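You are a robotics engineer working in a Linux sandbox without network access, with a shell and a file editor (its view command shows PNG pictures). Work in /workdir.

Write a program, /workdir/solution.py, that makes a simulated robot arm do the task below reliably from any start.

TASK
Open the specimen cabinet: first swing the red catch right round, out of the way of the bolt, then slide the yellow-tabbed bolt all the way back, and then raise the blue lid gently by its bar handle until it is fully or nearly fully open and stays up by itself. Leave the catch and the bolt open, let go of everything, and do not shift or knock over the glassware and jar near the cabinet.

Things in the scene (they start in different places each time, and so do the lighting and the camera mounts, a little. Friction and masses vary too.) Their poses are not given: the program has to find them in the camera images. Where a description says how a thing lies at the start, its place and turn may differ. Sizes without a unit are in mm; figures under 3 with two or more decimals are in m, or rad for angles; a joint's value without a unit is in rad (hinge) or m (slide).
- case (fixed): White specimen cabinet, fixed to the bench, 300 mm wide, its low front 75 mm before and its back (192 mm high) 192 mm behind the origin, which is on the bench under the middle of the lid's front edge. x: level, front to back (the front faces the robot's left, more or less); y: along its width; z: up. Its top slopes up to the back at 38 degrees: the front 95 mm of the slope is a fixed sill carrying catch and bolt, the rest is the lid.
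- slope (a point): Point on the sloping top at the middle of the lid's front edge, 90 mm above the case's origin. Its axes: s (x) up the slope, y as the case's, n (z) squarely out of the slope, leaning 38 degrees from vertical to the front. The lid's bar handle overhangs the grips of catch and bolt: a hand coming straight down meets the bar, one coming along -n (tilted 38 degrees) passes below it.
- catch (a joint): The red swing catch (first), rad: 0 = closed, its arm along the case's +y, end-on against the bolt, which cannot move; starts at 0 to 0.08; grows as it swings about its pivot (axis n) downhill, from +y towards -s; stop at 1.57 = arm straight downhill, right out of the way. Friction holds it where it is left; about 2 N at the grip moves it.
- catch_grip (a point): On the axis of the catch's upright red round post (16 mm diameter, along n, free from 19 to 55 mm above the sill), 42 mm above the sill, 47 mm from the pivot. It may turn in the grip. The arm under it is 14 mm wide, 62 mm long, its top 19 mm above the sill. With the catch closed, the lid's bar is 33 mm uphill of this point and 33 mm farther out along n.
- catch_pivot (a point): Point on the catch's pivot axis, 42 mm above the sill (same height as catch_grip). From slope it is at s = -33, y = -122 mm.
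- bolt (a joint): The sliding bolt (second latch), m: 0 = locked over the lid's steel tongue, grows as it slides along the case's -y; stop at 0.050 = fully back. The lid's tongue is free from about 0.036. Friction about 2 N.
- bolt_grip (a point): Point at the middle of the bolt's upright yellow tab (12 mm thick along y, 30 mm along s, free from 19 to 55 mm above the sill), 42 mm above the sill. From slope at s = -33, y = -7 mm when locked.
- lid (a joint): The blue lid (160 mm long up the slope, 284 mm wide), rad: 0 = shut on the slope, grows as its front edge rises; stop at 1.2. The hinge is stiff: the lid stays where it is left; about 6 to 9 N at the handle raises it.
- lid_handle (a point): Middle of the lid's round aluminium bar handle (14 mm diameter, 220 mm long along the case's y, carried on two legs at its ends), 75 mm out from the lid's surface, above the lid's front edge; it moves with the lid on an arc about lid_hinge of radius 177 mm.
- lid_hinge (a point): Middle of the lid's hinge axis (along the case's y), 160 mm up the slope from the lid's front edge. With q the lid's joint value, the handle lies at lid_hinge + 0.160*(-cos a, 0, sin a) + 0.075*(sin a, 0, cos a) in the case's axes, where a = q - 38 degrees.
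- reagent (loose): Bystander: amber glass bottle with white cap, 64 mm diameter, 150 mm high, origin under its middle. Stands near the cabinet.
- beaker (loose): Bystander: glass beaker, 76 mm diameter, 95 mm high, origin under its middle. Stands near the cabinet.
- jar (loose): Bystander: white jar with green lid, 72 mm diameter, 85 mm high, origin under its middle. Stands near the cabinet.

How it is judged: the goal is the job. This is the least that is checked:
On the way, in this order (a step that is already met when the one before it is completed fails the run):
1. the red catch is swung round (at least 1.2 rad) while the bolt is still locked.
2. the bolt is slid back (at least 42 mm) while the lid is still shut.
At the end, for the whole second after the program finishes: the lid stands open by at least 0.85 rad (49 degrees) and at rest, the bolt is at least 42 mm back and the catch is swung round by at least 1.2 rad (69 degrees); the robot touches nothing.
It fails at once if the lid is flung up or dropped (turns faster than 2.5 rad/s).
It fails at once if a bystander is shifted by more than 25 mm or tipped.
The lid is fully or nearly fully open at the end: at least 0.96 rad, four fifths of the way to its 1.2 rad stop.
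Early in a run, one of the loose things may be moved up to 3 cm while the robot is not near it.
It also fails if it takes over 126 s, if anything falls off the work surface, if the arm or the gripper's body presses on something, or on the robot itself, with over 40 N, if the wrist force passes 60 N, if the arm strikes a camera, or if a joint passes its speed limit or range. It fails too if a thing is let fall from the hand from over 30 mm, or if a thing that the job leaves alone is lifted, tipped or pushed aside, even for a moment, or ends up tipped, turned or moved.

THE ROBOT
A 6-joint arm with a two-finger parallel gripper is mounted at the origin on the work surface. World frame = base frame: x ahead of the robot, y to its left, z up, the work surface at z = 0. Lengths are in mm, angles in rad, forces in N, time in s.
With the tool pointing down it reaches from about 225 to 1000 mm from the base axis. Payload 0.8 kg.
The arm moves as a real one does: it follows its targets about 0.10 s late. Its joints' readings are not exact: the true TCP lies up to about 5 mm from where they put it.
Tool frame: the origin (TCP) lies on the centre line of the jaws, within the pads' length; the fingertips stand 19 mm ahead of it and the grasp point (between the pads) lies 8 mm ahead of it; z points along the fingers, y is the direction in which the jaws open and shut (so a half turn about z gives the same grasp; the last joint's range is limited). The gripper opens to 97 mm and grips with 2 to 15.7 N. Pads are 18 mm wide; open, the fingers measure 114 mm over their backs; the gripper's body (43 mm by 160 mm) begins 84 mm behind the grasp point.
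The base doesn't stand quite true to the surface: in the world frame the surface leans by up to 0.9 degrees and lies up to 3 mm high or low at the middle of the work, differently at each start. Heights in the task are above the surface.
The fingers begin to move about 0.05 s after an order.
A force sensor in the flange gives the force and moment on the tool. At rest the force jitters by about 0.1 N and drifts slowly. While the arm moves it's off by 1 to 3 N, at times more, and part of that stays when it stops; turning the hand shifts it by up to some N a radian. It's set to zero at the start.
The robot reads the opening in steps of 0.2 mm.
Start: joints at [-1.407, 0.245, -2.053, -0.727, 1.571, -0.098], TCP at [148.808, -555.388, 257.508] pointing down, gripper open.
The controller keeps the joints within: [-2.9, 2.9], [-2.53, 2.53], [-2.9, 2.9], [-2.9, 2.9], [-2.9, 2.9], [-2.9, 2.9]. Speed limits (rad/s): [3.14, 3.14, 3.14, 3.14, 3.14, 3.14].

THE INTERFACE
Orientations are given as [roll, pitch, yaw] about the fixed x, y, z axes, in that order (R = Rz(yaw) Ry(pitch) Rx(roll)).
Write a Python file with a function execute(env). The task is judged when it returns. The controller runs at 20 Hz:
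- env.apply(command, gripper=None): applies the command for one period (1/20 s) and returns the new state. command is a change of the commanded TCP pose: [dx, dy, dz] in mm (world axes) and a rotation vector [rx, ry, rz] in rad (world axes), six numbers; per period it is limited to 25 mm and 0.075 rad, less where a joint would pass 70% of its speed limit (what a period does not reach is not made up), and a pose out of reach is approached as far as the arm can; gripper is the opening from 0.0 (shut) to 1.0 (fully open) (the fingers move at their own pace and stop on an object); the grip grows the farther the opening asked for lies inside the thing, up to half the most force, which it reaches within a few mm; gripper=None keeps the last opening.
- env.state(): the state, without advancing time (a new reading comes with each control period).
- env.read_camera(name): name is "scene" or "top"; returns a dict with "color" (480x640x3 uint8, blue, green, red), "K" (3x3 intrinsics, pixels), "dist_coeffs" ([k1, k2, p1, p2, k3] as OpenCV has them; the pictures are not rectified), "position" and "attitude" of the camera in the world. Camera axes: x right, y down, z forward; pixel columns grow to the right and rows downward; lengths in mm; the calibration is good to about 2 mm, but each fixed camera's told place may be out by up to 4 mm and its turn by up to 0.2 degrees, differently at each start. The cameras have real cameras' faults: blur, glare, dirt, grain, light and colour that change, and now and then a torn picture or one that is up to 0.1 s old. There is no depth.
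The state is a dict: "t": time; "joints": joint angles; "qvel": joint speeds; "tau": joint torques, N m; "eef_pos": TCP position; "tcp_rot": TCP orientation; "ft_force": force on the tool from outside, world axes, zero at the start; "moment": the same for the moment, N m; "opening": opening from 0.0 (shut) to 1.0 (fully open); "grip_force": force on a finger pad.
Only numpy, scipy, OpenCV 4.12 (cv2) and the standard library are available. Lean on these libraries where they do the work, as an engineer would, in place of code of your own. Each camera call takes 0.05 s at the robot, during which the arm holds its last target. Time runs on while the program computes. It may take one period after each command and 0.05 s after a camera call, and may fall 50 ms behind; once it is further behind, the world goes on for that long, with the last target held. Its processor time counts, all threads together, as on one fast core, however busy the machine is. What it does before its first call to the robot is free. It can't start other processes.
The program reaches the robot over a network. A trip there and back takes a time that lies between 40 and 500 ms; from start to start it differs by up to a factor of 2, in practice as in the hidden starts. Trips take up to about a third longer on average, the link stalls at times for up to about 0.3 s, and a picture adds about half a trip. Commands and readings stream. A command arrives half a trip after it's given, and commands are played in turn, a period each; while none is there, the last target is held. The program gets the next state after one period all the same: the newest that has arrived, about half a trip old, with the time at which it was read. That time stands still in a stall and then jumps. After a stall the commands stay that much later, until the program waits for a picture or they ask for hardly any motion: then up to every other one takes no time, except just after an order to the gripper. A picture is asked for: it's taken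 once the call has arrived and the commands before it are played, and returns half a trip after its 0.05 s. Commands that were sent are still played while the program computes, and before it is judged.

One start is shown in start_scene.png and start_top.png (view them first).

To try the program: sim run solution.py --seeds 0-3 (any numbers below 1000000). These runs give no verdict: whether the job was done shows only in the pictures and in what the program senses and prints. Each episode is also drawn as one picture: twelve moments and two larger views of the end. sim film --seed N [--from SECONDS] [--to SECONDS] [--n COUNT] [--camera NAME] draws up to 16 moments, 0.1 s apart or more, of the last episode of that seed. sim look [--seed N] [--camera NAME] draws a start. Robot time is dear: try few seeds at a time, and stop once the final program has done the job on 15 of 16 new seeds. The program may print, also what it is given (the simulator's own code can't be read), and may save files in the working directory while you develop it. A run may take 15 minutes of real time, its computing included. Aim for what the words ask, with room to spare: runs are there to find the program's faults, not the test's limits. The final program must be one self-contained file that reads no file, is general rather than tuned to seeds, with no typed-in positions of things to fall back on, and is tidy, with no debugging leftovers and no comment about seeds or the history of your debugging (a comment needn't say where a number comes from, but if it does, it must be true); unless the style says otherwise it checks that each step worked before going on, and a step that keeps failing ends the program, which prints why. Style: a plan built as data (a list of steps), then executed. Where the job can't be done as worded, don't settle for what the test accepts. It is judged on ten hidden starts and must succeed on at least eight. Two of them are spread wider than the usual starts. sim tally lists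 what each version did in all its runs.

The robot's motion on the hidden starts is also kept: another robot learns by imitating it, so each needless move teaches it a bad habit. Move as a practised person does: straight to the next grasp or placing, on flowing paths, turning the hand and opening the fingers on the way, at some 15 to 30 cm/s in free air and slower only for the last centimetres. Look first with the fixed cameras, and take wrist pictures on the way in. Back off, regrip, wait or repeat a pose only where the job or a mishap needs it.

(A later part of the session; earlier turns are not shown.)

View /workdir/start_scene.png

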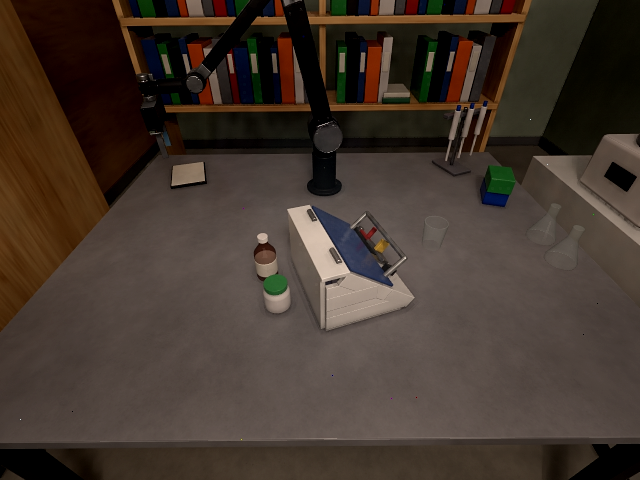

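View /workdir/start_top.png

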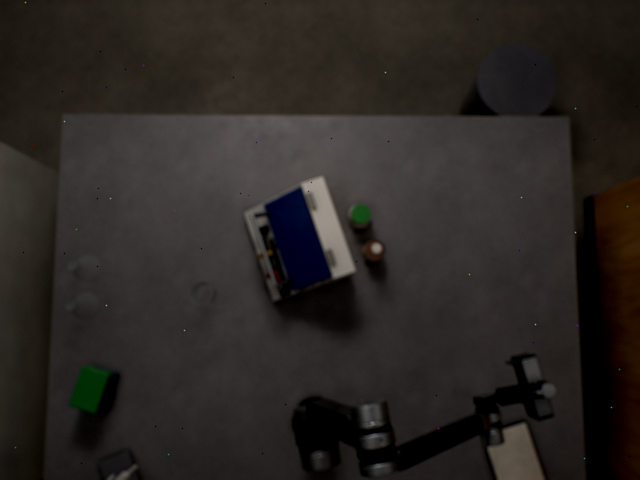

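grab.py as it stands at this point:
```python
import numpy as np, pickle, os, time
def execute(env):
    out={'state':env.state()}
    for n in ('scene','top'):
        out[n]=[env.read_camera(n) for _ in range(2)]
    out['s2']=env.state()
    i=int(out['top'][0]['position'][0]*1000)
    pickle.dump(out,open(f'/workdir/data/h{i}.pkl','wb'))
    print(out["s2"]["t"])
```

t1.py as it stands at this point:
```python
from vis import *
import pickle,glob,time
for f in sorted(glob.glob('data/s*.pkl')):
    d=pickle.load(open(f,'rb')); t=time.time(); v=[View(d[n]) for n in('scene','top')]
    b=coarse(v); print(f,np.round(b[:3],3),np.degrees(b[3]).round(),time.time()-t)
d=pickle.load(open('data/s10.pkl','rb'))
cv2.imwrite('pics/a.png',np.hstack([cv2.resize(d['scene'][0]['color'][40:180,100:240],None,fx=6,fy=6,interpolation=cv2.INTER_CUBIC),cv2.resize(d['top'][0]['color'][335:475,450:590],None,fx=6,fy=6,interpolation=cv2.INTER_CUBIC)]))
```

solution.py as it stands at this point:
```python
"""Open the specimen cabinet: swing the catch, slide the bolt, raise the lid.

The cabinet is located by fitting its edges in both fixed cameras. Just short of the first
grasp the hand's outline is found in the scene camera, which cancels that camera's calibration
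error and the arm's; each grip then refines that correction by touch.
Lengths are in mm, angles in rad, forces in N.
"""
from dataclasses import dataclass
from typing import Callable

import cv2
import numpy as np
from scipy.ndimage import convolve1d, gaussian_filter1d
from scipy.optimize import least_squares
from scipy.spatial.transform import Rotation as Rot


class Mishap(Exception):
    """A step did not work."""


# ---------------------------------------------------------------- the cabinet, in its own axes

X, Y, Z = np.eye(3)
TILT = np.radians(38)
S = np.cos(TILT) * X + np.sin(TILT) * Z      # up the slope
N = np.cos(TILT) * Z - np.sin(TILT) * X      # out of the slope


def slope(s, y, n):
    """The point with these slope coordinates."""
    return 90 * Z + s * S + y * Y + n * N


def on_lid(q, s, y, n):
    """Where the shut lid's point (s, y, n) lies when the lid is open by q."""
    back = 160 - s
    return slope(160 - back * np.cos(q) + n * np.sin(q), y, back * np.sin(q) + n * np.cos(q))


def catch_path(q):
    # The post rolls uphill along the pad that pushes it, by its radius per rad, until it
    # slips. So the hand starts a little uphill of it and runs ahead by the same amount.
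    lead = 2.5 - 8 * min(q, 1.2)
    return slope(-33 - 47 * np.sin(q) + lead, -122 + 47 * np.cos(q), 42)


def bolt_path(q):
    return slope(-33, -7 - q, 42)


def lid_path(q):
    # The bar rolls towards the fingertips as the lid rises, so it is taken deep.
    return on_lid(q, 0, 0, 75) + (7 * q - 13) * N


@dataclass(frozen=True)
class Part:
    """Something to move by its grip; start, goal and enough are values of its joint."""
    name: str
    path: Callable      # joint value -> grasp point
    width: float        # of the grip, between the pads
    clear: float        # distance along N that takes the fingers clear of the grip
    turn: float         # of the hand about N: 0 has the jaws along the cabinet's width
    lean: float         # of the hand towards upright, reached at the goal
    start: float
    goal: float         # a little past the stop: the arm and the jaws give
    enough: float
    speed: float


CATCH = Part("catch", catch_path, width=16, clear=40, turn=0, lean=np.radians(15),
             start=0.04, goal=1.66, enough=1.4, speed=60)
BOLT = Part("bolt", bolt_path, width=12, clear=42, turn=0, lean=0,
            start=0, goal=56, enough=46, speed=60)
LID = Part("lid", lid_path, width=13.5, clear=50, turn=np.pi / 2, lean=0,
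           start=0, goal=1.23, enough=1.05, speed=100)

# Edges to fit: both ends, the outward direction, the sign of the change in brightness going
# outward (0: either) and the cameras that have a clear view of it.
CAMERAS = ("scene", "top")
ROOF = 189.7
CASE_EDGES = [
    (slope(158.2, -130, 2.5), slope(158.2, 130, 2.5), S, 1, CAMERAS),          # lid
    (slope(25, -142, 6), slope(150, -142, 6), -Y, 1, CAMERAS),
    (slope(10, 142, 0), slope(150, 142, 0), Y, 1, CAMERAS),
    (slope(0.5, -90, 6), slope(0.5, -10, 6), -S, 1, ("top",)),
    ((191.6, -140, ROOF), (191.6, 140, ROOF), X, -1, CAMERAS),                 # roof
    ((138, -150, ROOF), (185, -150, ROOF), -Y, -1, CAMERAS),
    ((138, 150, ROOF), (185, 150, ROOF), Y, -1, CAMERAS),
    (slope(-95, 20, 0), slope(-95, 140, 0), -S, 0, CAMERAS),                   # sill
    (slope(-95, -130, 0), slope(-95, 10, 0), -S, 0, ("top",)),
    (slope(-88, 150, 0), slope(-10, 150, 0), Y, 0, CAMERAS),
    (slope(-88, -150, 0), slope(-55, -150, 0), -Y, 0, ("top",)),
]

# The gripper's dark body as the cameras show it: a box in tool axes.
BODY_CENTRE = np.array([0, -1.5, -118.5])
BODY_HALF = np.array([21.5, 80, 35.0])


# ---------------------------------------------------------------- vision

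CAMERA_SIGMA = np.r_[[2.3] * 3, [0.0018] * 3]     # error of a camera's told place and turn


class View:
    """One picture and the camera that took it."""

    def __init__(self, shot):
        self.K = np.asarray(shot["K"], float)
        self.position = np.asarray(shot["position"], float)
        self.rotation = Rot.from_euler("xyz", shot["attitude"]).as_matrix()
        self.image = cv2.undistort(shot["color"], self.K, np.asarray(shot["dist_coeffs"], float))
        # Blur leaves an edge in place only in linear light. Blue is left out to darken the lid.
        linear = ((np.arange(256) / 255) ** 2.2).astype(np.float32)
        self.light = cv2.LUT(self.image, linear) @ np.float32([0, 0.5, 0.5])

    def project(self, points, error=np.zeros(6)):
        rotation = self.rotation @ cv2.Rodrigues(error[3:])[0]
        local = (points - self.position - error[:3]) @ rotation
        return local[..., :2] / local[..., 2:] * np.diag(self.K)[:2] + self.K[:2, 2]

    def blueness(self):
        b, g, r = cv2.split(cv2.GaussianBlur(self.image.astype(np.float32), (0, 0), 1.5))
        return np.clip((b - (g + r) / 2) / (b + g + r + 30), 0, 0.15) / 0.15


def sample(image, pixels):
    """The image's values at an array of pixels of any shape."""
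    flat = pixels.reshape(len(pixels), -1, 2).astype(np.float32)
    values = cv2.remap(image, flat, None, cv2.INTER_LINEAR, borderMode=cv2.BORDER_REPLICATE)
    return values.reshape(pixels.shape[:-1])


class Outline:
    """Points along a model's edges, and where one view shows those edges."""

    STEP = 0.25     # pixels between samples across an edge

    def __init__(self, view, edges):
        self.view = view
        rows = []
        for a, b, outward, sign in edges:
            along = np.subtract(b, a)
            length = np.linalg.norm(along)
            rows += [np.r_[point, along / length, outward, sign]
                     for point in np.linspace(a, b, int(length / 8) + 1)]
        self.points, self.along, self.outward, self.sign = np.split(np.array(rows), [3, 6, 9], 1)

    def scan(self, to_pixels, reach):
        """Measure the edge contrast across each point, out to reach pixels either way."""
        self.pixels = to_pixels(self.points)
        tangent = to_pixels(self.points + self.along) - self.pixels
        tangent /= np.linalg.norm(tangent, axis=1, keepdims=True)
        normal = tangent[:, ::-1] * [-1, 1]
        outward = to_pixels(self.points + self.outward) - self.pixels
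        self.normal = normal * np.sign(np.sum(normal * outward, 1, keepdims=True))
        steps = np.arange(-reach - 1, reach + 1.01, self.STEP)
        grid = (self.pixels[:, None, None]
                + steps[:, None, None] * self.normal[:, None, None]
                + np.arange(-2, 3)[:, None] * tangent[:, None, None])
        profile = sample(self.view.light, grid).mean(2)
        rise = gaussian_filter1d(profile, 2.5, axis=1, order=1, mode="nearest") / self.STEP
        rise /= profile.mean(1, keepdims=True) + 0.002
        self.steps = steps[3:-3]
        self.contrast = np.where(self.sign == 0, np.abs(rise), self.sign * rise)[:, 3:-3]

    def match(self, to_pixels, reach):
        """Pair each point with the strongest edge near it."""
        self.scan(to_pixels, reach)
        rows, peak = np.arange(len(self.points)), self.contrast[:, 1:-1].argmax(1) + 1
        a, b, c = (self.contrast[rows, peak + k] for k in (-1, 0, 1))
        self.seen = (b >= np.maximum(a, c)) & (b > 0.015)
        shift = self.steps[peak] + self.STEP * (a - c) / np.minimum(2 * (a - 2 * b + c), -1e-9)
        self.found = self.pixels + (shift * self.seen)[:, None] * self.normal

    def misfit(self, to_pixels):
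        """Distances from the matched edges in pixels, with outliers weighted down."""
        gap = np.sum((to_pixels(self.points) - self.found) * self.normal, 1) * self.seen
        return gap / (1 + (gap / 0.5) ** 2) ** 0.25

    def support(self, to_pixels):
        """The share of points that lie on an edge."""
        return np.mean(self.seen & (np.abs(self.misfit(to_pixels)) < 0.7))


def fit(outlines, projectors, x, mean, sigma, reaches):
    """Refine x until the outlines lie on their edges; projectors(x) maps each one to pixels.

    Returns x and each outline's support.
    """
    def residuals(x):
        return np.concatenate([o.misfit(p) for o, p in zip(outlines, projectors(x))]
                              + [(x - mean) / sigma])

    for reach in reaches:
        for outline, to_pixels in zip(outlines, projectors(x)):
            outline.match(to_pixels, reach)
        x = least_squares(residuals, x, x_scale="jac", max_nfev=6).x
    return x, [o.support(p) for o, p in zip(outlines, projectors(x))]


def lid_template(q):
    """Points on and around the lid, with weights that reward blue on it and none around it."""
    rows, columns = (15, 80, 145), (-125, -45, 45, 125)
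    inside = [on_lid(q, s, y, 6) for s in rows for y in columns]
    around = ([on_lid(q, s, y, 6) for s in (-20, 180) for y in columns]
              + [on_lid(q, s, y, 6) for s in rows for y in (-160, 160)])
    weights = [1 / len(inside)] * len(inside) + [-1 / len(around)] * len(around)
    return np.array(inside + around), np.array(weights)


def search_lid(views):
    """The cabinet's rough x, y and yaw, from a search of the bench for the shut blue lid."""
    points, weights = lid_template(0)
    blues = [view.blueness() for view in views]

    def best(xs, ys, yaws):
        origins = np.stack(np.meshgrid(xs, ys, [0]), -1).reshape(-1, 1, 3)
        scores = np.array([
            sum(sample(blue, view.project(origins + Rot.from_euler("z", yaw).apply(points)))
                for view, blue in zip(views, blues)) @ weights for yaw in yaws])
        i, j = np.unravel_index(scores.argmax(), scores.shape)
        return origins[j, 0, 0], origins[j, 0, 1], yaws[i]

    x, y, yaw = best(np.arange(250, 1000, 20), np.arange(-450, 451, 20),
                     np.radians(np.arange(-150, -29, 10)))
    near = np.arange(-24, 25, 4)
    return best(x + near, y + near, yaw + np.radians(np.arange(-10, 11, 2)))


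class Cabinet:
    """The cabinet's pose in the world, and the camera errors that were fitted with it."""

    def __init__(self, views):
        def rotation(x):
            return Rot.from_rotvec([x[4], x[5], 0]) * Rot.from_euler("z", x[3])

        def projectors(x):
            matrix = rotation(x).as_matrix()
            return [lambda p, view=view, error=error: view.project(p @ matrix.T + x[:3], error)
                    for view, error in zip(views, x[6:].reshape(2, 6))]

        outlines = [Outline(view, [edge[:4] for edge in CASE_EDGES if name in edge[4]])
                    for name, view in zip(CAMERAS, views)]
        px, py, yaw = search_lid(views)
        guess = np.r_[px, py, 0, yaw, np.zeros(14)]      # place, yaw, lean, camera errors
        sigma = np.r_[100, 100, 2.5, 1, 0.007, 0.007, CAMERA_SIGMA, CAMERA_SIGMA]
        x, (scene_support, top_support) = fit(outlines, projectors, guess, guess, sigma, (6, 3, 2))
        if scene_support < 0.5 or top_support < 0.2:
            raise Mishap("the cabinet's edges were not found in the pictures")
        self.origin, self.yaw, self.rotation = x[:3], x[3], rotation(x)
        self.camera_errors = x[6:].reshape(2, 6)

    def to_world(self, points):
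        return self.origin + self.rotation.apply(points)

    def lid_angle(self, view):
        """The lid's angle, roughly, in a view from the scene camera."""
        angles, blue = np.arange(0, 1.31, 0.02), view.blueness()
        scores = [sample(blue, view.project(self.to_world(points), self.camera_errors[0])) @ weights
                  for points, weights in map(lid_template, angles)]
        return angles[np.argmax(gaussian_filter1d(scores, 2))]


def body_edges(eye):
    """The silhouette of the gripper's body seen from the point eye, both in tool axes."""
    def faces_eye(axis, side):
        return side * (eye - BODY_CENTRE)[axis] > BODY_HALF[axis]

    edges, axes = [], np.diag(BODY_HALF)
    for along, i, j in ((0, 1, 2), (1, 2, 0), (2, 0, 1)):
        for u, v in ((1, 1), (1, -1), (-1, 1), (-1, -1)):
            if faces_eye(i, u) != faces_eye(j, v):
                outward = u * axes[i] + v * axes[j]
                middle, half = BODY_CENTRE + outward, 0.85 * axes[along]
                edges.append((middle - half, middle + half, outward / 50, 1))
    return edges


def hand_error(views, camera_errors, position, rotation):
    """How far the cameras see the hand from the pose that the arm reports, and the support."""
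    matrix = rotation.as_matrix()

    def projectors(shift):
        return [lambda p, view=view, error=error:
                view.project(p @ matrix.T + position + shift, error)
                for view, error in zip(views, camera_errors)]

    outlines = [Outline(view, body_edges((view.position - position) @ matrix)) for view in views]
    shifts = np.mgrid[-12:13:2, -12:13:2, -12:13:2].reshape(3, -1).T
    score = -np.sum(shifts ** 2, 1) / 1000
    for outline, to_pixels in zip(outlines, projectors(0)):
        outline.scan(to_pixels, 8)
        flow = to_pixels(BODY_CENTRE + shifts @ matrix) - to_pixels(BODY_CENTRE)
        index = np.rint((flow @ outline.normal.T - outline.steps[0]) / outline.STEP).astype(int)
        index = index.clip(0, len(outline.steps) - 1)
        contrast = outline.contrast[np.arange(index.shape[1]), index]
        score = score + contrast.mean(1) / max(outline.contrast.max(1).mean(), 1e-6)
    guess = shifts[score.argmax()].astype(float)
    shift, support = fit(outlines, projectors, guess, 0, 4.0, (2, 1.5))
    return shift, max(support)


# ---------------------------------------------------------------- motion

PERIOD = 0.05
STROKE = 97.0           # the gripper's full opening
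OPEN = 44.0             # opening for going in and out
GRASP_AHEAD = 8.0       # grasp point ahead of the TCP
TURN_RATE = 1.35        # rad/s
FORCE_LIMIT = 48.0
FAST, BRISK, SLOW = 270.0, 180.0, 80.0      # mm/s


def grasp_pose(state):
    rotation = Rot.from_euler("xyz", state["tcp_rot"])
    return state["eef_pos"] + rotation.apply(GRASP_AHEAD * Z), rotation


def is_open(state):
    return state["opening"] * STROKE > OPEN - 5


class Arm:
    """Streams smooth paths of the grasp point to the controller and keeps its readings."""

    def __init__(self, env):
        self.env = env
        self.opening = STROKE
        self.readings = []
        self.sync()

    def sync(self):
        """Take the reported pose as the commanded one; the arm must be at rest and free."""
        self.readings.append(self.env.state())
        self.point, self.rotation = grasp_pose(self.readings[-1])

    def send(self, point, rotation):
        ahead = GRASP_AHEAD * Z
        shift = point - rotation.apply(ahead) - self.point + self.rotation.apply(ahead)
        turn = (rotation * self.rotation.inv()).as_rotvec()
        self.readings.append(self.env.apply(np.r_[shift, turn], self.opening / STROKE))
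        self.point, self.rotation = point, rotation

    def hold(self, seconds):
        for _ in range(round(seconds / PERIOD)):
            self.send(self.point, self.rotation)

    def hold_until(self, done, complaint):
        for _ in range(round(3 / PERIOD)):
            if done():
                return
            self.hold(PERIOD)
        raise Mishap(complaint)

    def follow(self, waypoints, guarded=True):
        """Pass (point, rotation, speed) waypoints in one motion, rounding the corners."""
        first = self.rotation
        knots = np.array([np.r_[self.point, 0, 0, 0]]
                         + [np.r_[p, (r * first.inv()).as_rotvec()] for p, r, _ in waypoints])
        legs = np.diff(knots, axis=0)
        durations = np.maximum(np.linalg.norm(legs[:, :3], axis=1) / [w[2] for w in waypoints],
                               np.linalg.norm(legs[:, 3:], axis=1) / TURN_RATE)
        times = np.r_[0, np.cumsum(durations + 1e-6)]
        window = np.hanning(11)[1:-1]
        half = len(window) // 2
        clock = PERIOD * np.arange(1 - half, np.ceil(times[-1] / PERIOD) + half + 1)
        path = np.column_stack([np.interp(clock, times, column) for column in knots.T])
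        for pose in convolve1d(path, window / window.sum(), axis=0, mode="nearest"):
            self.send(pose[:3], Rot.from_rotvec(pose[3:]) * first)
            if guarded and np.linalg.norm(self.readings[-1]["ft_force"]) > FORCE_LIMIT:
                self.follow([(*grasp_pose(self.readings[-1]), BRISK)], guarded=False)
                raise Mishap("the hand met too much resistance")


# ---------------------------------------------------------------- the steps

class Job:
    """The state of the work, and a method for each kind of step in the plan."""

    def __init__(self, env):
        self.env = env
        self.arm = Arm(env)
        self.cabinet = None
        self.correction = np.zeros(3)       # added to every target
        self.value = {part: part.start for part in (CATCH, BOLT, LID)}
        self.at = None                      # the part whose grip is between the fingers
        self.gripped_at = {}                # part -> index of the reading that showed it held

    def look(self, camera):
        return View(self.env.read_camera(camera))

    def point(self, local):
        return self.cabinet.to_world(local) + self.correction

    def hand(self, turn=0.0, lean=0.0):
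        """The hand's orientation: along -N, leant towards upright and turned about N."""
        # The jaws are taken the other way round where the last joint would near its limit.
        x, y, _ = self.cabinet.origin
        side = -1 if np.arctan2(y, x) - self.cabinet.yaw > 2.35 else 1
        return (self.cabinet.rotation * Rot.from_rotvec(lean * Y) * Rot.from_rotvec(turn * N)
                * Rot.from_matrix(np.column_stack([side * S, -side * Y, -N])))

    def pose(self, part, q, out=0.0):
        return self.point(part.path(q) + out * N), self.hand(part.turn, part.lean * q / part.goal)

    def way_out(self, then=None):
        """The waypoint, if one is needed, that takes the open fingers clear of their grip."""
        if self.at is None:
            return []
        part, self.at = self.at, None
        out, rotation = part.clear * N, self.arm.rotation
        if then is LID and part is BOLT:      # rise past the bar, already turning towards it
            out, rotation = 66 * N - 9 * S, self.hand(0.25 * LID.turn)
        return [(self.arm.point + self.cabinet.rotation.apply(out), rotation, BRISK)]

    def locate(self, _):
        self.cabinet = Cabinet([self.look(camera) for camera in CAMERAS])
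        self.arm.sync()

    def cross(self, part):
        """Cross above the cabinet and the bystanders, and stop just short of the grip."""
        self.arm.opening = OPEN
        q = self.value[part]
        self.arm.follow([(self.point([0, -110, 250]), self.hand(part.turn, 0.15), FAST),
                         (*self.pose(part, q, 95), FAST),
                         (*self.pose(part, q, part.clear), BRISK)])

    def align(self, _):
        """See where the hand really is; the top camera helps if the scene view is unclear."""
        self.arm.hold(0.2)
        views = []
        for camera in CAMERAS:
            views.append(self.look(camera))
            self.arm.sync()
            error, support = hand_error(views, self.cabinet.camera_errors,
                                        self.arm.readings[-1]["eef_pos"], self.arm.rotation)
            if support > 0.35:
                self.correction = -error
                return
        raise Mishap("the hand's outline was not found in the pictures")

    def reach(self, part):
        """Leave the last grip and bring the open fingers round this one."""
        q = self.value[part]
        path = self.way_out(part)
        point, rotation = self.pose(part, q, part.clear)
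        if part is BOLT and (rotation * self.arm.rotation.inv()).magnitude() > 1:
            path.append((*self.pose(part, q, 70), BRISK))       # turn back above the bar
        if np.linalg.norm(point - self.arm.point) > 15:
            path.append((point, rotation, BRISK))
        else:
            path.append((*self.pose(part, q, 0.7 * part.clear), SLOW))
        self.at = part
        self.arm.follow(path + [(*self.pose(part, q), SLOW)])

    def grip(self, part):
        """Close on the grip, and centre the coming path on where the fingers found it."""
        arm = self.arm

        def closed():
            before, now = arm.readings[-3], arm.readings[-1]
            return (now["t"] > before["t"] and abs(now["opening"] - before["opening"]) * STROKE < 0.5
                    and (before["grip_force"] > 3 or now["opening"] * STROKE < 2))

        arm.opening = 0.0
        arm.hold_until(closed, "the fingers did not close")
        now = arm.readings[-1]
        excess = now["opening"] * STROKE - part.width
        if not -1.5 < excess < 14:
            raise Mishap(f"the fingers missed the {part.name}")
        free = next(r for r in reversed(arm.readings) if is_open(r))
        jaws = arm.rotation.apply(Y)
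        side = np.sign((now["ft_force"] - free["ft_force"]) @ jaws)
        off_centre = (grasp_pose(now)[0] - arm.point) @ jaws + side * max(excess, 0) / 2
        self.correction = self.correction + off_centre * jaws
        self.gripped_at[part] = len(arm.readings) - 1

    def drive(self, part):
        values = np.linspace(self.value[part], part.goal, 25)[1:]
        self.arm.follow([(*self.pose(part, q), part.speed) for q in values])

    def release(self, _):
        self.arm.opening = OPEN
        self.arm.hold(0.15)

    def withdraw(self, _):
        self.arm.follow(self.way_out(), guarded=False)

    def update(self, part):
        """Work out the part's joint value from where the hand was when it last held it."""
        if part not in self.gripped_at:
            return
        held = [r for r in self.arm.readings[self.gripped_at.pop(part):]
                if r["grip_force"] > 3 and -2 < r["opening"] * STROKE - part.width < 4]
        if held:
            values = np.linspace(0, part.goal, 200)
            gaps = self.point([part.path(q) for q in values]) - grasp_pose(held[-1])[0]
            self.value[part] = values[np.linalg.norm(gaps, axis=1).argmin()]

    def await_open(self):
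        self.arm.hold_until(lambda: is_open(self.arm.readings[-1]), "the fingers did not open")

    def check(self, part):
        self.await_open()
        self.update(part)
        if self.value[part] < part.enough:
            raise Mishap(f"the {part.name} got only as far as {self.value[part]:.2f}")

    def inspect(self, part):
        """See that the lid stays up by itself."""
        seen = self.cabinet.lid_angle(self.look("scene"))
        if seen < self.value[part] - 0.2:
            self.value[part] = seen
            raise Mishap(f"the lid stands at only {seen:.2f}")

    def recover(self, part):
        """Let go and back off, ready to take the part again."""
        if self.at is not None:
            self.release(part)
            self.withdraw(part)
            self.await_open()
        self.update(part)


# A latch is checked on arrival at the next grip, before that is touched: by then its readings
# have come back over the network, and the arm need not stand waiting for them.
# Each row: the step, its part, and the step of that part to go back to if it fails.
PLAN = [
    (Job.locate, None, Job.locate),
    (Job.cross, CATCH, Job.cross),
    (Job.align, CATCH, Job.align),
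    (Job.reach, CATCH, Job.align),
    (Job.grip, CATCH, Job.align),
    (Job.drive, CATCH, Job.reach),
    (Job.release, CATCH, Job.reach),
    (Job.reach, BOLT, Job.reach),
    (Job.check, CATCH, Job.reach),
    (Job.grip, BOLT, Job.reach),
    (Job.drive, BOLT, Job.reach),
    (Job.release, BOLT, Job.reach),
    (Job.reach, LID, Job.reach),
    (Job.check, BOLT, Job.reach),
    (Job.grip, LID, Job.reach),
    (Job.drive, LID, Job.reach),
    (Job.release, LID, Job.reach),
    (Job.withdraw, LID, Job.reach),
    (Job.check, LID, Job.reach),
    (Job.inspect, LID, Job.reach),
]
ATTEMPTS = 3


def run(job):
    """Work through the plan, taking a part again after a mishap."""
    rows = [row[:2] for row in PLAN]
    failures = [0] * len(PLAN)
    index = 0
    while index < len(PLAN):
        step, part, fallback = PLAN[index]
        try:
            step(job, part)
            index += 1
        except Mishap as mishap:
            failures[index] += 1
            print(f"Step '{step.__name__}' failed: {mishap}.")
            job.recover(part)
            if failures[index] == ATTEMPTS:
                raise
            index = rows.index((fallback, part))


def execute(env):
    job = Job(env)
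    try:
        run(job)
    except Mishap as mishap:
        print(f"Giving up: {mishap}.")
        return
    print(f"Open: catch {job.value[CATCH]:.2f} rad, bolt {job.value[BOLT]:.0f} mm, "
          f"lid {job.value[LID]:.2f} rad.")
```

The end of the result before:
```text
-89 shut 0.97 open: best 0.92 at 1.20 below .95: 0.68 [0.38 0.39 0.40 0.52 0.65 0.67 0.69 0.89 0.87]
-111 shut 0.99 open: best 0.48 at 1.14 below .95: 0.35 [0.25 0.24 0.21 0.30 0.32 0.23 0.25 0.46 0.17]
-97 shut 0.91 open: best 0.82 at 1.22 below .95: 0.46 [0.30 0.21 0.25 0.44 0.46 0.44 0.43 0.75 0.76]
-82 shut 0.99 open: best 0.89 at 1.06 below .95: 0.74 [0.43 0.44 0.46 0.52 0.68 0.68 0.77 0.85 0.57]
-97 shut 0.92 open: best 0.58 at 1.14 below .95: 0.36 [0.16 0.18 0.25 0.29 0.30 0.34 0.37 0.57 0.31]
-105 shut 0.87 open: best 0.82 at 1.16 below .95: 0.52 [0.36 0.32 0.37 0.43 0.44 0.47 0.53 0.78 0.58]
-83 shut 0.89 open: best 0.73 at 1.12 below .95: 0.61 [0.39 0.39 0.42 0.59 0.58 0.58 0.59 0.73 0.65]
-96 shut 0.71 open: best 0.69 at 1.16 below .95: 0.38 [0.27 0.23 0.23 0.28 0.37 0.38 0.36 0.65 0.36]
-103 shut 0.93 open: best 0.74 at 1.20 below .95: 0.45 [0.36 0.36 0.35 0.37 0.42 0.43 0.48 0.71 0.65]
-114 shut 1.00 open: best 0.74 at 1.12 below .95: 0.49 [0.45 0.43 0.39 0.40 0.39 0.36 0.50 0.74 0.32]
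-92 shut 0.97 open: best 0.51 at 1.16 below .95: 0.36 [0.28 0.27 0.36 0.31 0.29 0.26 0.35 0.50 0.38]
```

```bash
cd /workdir; python3 - <<'E'
s=open('solution.py').read()
def rep(a,b):
    global s
    assert s.count(a)==1,a
    s=s.replace(a,b)
rep('''"""The lid's angle, roughly, in a view from the scene camera."""''','''"""The lid's rough angle in a view from the scene camera, and its score (1 at best)."""''')
rep('''        return angles[np.argmax(gaussian_filter1d(scores, 2))]''','''        scores = gaussian_filter1d(scores, 2)
        return angles[scores.argmax()], scores.max()''')
rep('''        """See that the lid stays up by itself."""
        seen = self.cabinet.lid_angle(self.look("scene"))
        if seen < self.value[part] - 0.2:''','''        """See that the lid has not sunk back."""
        seen, score = self.cabinet.lid_angle(self.look("scene"))
        # An open lid may be edge-on to the camera; one that has sunk shows plainly.
        if score > 0.6 and seen < self.value[part] - 0.2:''')
rep('''            return (now["t"] > before["t"] and abs(now["opening"] - before["opening"]) * STROKE < 0.5
                    and (before''','''            still = abs(now["opening"] - before["opening"]) * STROKE < 0.5
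            return (now["t"] > before["t"] and still
                    and (before''')
open('solution.py','w').write(s)
E
for r in 200-203 204-207 208-211 212-215; do sim run solution.py --seeds $r | grep -v "printed\|drawn"; done; sim tally | tail -1; python3 - <<'E'
import cv2,glob,numpy as np
ims=[]
for s in range(200,216):
    im=cv2.imread(glob.glob(f'pics/film_*_{s}.png')[0]); c=im[725:1065,730:1070]
    c=cv2.resize(c,(480,480),interpolation=cv2.INTER_CUBIC); cv2.putText(c,str(s),(5,25),0,.8,(0,255,255),2); ims.append(c)
cv2.imwrite('pics/a.png',np.vstack([np.hstack(ims[k:k+4]) for k in range(0,16,4)]))
E
```

View /workdir/pics/a.png

```text
seed 200: ran (22.09 s, 0.06 s of it while the program computed)
  peaks (forces smoothed over 0.04 s; joint_speed as a share of its limit): {'wrist_N': 18.29, 'joint_speed': 0.47}
    Open: catch 1.59 rad, bolt 50 mm, lid 1.18 rad.
seed 201: ran (22.8 s, 0.06 s of it while the program computed)
  peaks (forces smoothed over 0.04 s; joint_speed as a share of its limit): {'wrist_N': 18.27, 'joint_speed': 0.47}
    Open: catch 1.57 rad, bolt 50 mm, lid 1.17 rad.
seed 202: ran (23.79 s, 0.06 s of it while the program computed)
  peaks (forces smoothed over 0.04 s; joint_speed as a share of its limit): {'wrist_N': 22.03, 'joint_speed': 0.46}
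    Open: catch 1.58 rad, bolt 50 mm, lid 1.16 rad.
seed 203: ran (5.51 s, 0.19 s of it while the program computed)
  peaks (forces smoothed over 0.04 s; joint_speed as a share of its limit): {'wrist_N': 0.02, 'joint_speed': 0.0}
    Step 'locate' failed: the cabinet's edges were not found in the pictures.
    Step 'locate' failed: the cabinet's edges were not found in the pictures.
    Step 'locate' failed: the cabinet's edges were not found in the pictures.
    Giving up: the cabinet's edges were not found in the pictures.
4 run
seed 204: ran (22.21 s, 0.06 s of it while the program computed)
  peaks (forces smoothed over 0.04 s; joint_speed as a share of its limit): {'wrist_N': 18.96, 'joint_speed': 0.46}
    Open: catch 1.58 rad, bolt 50 mm, lid 1.17 rad.
seed 205: ran (22.87 s, 0.07 s of it while the program computed)
  peaks (forces smoothed over 0.04 s; joint_speed as a share of its limit): {'wrist_N': 18.21, 'joint_speed': 0.46}
    Open: catch 1.60 rad, bolt 50 mm, lid 1.17 rad.
seed 206: ran (21.38 s, 0.07 s of it while the program computed)
  peaks (forces smoothed over 0.04 s; joint_speed as a share of its limit): {'wrist_N': 17.91, 'joint_speed': 0.47}
    Open: catch 1.57 rad, bolt 50 mm, lid 1.16 rad.
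seed 207: ran (21.67 s, 0.1 s of it while the program computed)
  peaks (forces smoothed over 0.04 s; joint_speed as a share of its limit): {'wrist_N': 17.54, 'joint_speed': 0.46}
    Open: catch 1.57 rad, bolt 50 mm, lid 1.16 rad.
4 run
seed 208: ran (22.01 s, 0.05 s of it while the program computed)
  peaks (forces smoothed over 0.04 s; joint_speed as a share of its limit): {'wrist_N': 17.47, 'joint_speed': 0.46}
    Open: catch 1.57 rad, bolt 51 mm, lid 1.16 rad.
seed 209: ran (22.86 s, 0.07 s of it while the program computed)
  peaks (forces smoothed over 0.04 s; joint_speed as a share of its limit): {'wrist_N': 18.86, 'joint_speed': 0.47}
    Open: catch 1.58 rad, bolt 50 mm, lid 1.19 rad.
seed 210: ran (22.33 s, 0.05 s of it while the program computed)
  peaks (forces smoothed over 0.04 s; joint_speed as a share of its limit): {'wrist_N': 17.98, 'joint_speed': 0.47}
    Open: catch 1.61 rad, bolt 50 mm, lid 1.17 rad.
seed 211: ran (21.62 s, 0.06 s of it while the program computed)
  peaks (forces smoothed over 0.04 s; joint_speed as a share of its limit): {'wrist_N': 19.07, 'joint_speed': 0.47}
    Open: catch 1.57 rad, bolt 50 mm, lid 1.17 rad.
4 run
seed 212: ran (22.68 s, 0.06 s of it while the program computed)
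  peaks (forces smoothed over 0.04 s; joint_speed as a share of its limit): {'wrist_N': 18.47, 'joint_speed': 0.46}
    Open: catch 1.58 rad, bolt 51 mm, lid 1.17 rad.
seed 213: ran (22.75 s, 0.07 s of it while the program computed)
  peaks (forces smoothed over 0.04 s; joint_speed as a share of its limit): {'wrist_N': 19.33, 'joint_speed': 0.47}
    Open: catch 1.56 rad, bolt 51 mm, lid 1.17 rad.
seed 214: ran (21.77 s, 0.07 s of it while the program computed)
  peaks (forces smoothed over 0.04 s; joint_speed as a share of its limit): {'wrist_N': 18.58, 'joint_speed': 0.45}
    Open: catch 1.56 rad, bolt 50 mm, lid 1.21 rad.
seed 215: ran (23.86 s, 0.06 s of it while the program computed)
  peaks (forces smoothed over 0.04 s; joint_speed as a share of its limit): {'wrist_N': 16.61, 'joint_speed': 0.45}
    Open: catch 1.58 rad, bolt 50 mm, lid 1.21 rad.
4 run
version 10, solution.py as it stands: 16 runs, on seeds 200-215; peak wrist force 22 N, highest fall 0 mm, largest shift of a thing to be left alone 0 mm
Traceback (most recent call last):
  File "<stdin>", line 4, in <module>
IndexError: list index out of range
```

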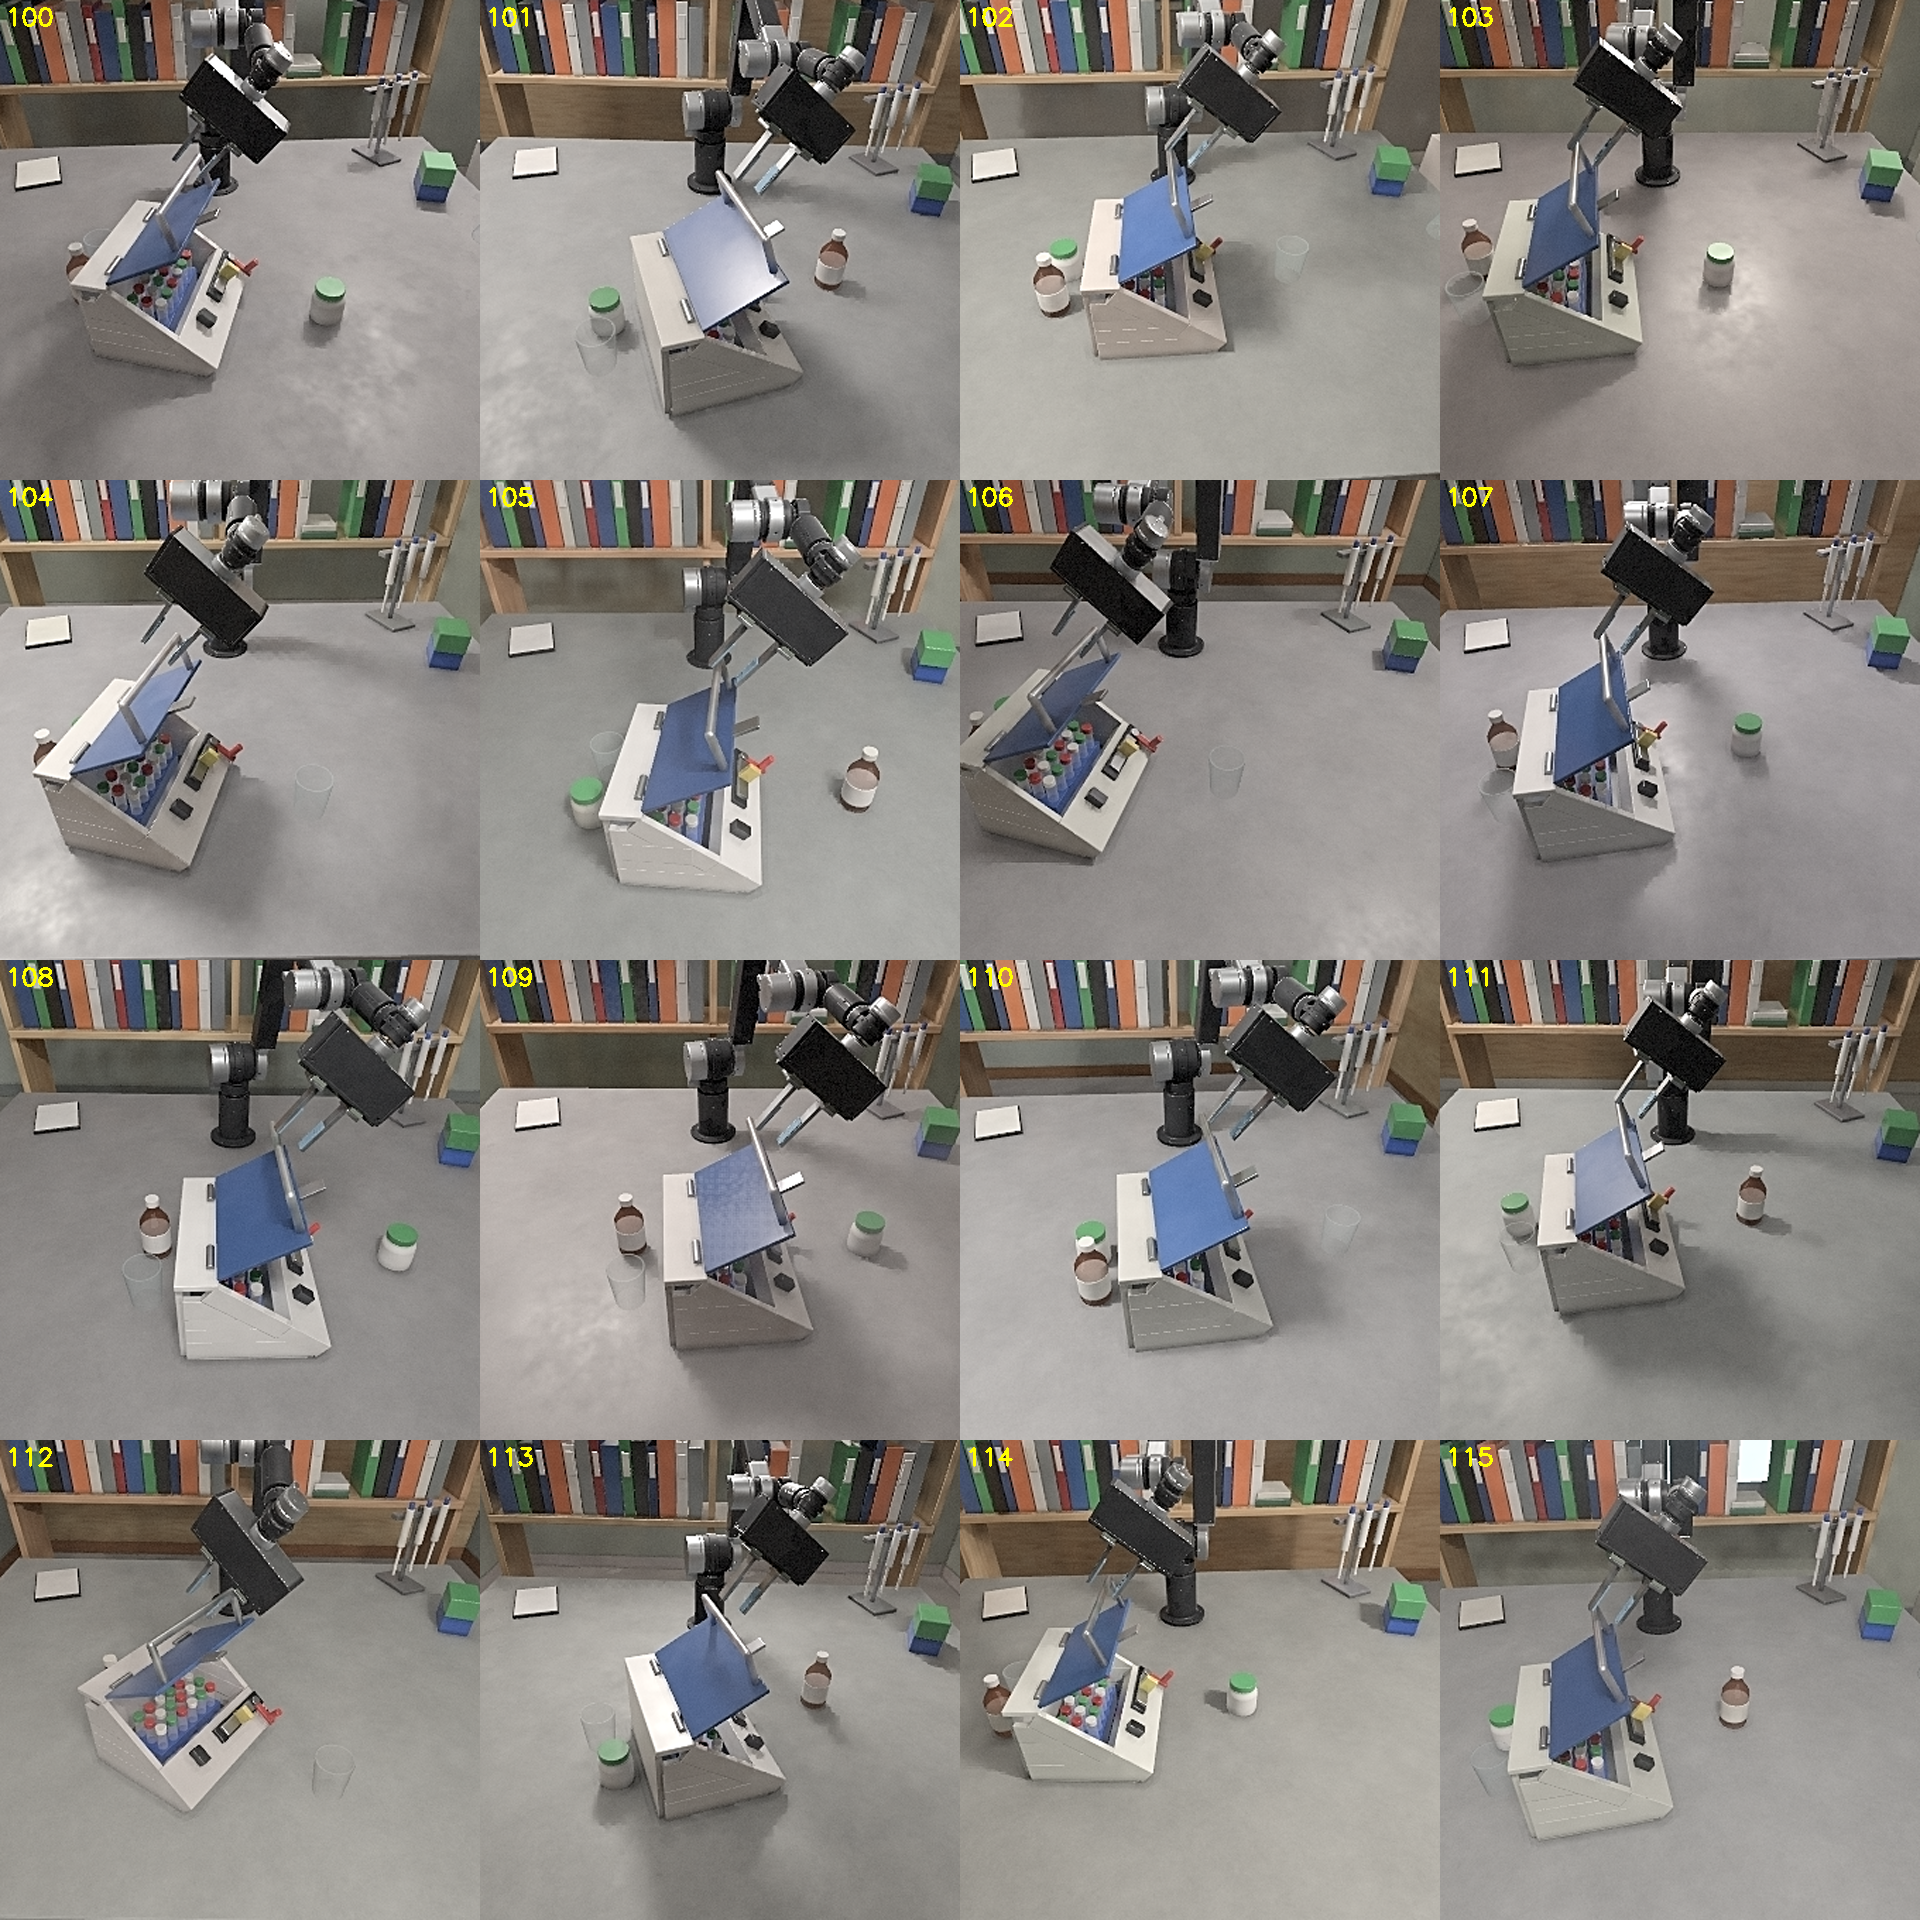

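```bash
cd /workdir; sim run grab.py --seeds 203 >/dev/null; mv data/h*.pkl data/s203.pkl; cat > t9.py <<'E'
import solution as so
from solution import *
import pickle,sys
d=pickle.load(open(sys.argv[1],'rb')); vs=[View(d[n][0]) for n in CAMERAS]
print(search_lid(vs),search_lid(vs[:1]),search_lid(vs[1:]))
f0=so.fit
def f(*a):
    r=f0(*a); print(r[0][:6],r[1]); return r
so.fit=f
try: Cabinet(vs)
except Mishap as m: print(m)
cv2.imwrite('pics/a.png',np.vstack([np.hstack([v.image for v in vs]),np.hstack([cv2.cvtColor((255*v.blueness()).astype(np.uint8),8) for v in vs])]))
E
python3 t9.py data/s203.pkl
```

View /workdir/pics/a.png

```text
(np.int64(694), np.int64(26), np.float64(-1.7802358370342162)) (np.int64(270), np.int64(454), np.float64(-0.34906585039886584)) (np.int64(690), np.int64(34), np.float64(-1.7453292519943295))
[ 6.86443941e+02  1.85350927e+01  5.68578855e-01 -1.73249924e+00
 -8.91017012e-03 -4.93417883e-03] [np.float64(0.2907801418439716), np.float64(0.7885714285714286)]
the cabinet's edges were not found in the pictures
```

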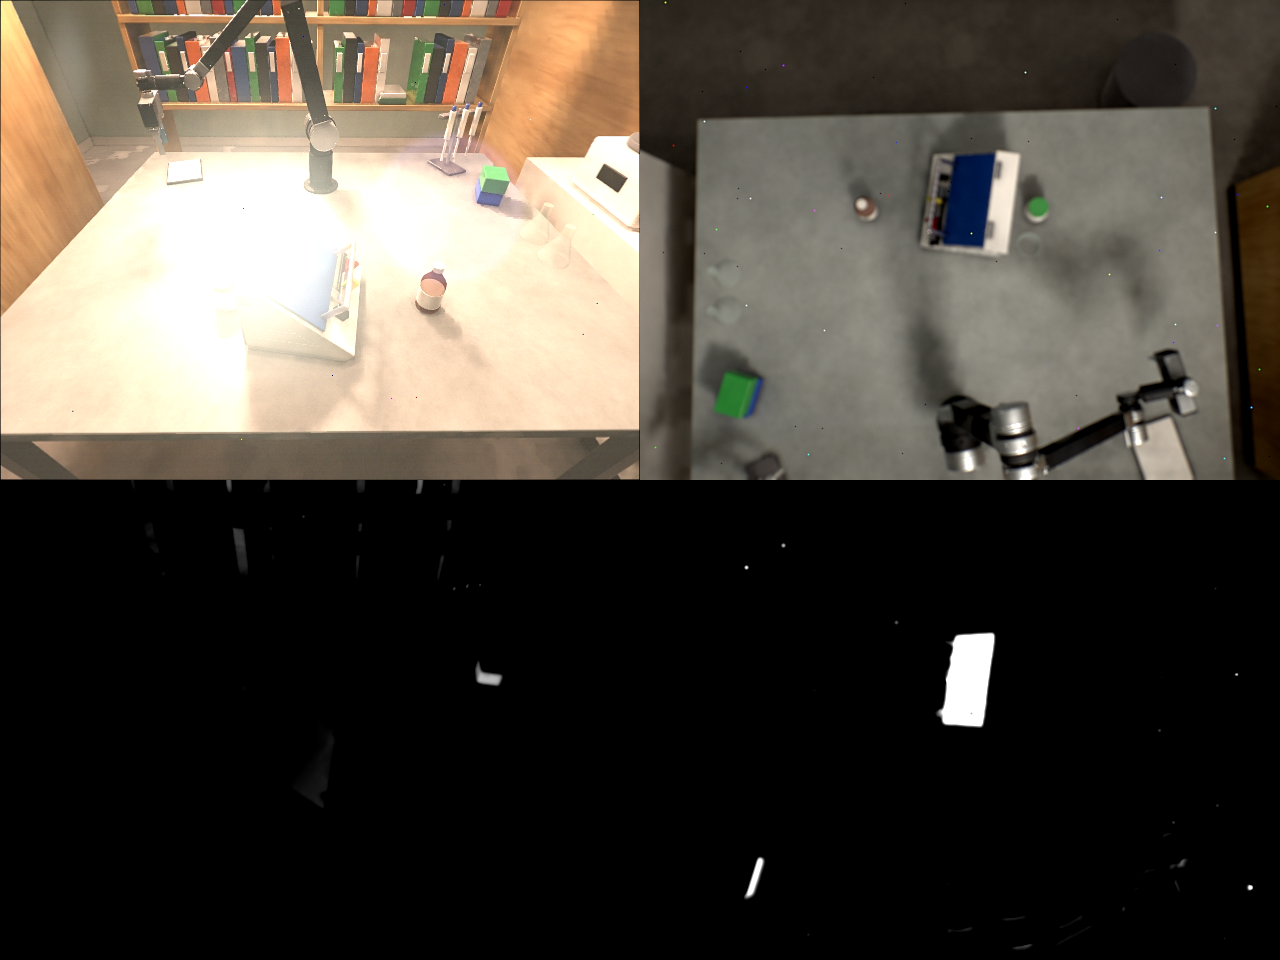

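```bash
cd /workdir; python3 - <<'E'
s=open('solution.py').read()
def rep(a,b):
    global s
    assert s.count(a)==1,a
    s=s.replace(a,b)
rep('''        x, (scene_support, top_support) = fit(outlines, projectors, guess, guess, sigma, (6, 3, 2))
        if scene_support < 0.5 or top_support < 0.2:
            raise Mishap("the cabinet's edges were not found in the pictures")
''','''        x, support = fit(outlines, projectors, guess, guess, sigma, (6, 3, 2))
        if max(support) < 0.5:      # glare may wash out one view
            raise Mishap("the cabinet's edges were not found in the pictures")
        self.scene_clear = support[0] > 0.6
''')
rep('''            if support > 0.35:''','''            if support > 0.35 and (self.cabinet.scene_clear or camera == "top"):''')
open('solution.py','w').write(s)
E
sed -i 's/job.cabinet.lid_angle(View(P\[-1\]\[2\])):/job.cabinet.lid_angle(View(P[-1][2]))[0]:/' wrap.txt
cat solution.py wrap.txt > dev.py; sim run dev.py --seeds 203
mkdir -p survey; cat > grab1.py <<'E'
import pickle
def execute(env):
    o={n:[env.read_camera(n)] for n in('scene','top')}
    nm='%d'%(o['top'][0]['position'][0]*1000); pickle.dump(o,open(f'/workdir/survey/{nm}.pkl','wb')); print(nm)
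E
sim run grab1.py --seeds 300-339 > survey.txt; cat > t10.py <<'E'
import solution as so
from solution import *
import pickle,glob,re
np.set_printoptions(suppress=True,linewidth=220,precision=2)
seeds={n:s for s,n in re.findall(r'seed (\d+): ran.*?printed:\s+(\d+)',open('survey.txt').read(),re.S)}
f0=so.fit; G={}
def f(*a):
    r=f0(*a); G['r']=r; return r
so.fit=f
for n,s in seeds.items():
    d=pickle.load(open(f'survey/{n}.pkl','rb')); vs=[View(d[k][0]) for k in CAMERAS]; m=''
    try: Cabinet(vs)
    except Mishap: m='FAIL'
    x,u=G['r']; print(s,n,x[:3].round(),np.degrees(x[3]).round(),np.array(u),np.abs(x[6:]/np.r_[CAMERA_SIGMA,CAMERA_SIGMA]).max().round(1),m)
E
python3 t10.py
```

```text
seed 203: ran (24.04 s, 0.17 s of it while the program computed)
  peaks (forces smoothed over 0.04 s; joint_speed as a share of its limit): {'wrist_N': 18.71, 'joint_speed': 0.46}
  printed:
      1.2 locate: [686.5  18.5   0.5] yaw -99
      6.8 align:catch dcorr [4.6 3.2 0.2] op 43.9
      8.6 grip:catch dcorr [ 0.0 -0.1  0.0] op 15.9 dF [-0.3 -0.8  1.0] Mn -1
     12.5 check:catch value 1.60
     13.4 grip:bolt dcorr [-0.0 -0.0 -0.0] op 12.1 dF [ 1.7 -4.5  4.5] Mn -2
     17.2 check:bolt value 50.09
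     18.3 grip:lid dcorr [ 0.5 -0.0  0.0] op 13.0 dF [ 2.7 -3.3  2.5] Mn -38
     21.8 check:lid value 1.16
     22.5 inspect:lid seen 0.86
    Open: catch 1.60 rad, bolt 50 mm, lid 1.16 rad.
    catch maxF 18 op 15.5..17.3 | bolt maxF 14 op 12.1..12.1 | lid maxF 19 op 13.0..13.8 | logs/12752_-174.pkl
seed 203 drawn, picture: /workdir/pics/film_59_203.png
1 run
300 354362 [585. -42.  -1.] -96.0 [1.   0.98] 0.7 
301 364372 [614. -23.  -1.] -64.0 [0.99 0.84] 1.4 
302 332653 [567.  31.  -1.] -83.0 [0.96 0.95] 0.7 
303 366818 [ 586. -127.   -1.] -109.0 [1.   0.93] 0.9 
304 346550 [662.  23.  -0.] -86.0 [1.   0.95] 1.0 
305 368295 [706.   3.   1.] -90.0 [1.   0.85] 0.6 
306 379873 [592. -88.  -1.] -71.0 [1.   0.93] 0.9 
307 368150 [677.  41.   0.] -77.0 [0.98 0.75] 0.6 
308 346431 [548.  90.  -4.] -78.0 [0.99 0.94] 0.7 
309 351022 [693.  -6.  -0.] -85.0 [0.94 0.91] 0.7 
310 357132 [610.  82.   0.] -83.0 [0.97 0.9 ] 0.9 
311 360970 [664.  13.   2.] -86.0 [1.   0.79] 0.7 
312 364474 [537. -74.   0.] -110.0 [1.   0.85] 0.9 
313 333900 [563. -38.   1.] -96.0 [1.   0.93] 1.1 
314 360756 [544.  30.  -2.] -88.0 [0.7  0.92] 1.0 
315 377716 [657. 115.   1.] -66.0 [0.96 0.85] 0.8 
316 331353 [ 544. -166.    0.] -94.0 [1. 1.] 0.5 
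317 379182 [ 568. -115.   -2.] -78.0 [0.92 0.95] 1.1 
318 358201 [563. -53.  -1.] -117.0 [1.   0.97] 0.7 
319 372743 [590. -72.   1.] -111.0 [0.71 0.93] 0.7 
320 389487 [ 696. -111.    0.] -101.0 [1. 1.] 0.7 
321 346309 [565.   7.   2.] -81.0 [0.88 0.85] 0.9 
322 382043 [671. -52.   0.] -96.0 [0.96 0.98] 0.8 
323 364219 [600. 131.   0.] -68.0 [0.98 0.83] 0.9 
324 348526 [557. -48.   1.] -94.0 [0.9  0.99] 0.6 
325 323358 [629.  36.  -0.] -73.0 [0.9  0.81] 0.9 
326 338993 [672. -53.   1.] -81.0 [1.   0.83] 0.8 
327 390371 [ 678. -116.    0.] -114.0 [0.89 0.99] 1.2 
328 372813 [642. -59.   1.] -81.0 [1.   0.89] 0.5 
329 362076 [557. -26.  -1.] -71.0 [0.99 0.97] 1.2 
330 357180 [618.  22.  -1.] -93.0 [0.93 0.66] 0.3 
331 344343 [673. -25.  -1.] -96.0 [0.94 0.97] 0.3 
332 381940 [624.  -2.   2.] -82.0 [1.   0.86] 0.8 
333 379166 [608.  12.   3.] -86.0 [0.99 0.81] 1.1 
334 349421 [629.  -9.  -1.] -95.0 [1.   0.81] 0.7 
335 336012 [ 660. -104.    1.] -95.0 [0.96 0.99] 0.8 
336 359187 [ 688. -149.   -0.] -119.0 [1.   0.97] 0.3 
337 373527 [ 636. -162.   -2.] -81.0 [1.   0.97] 1.1 
338 370732 [634. 128.   1.] -82.0 [0.91 0.91] 0.7 
339 362130 [615.  15.  -0.] -77.0 [0.96 0.97] 1.3
```

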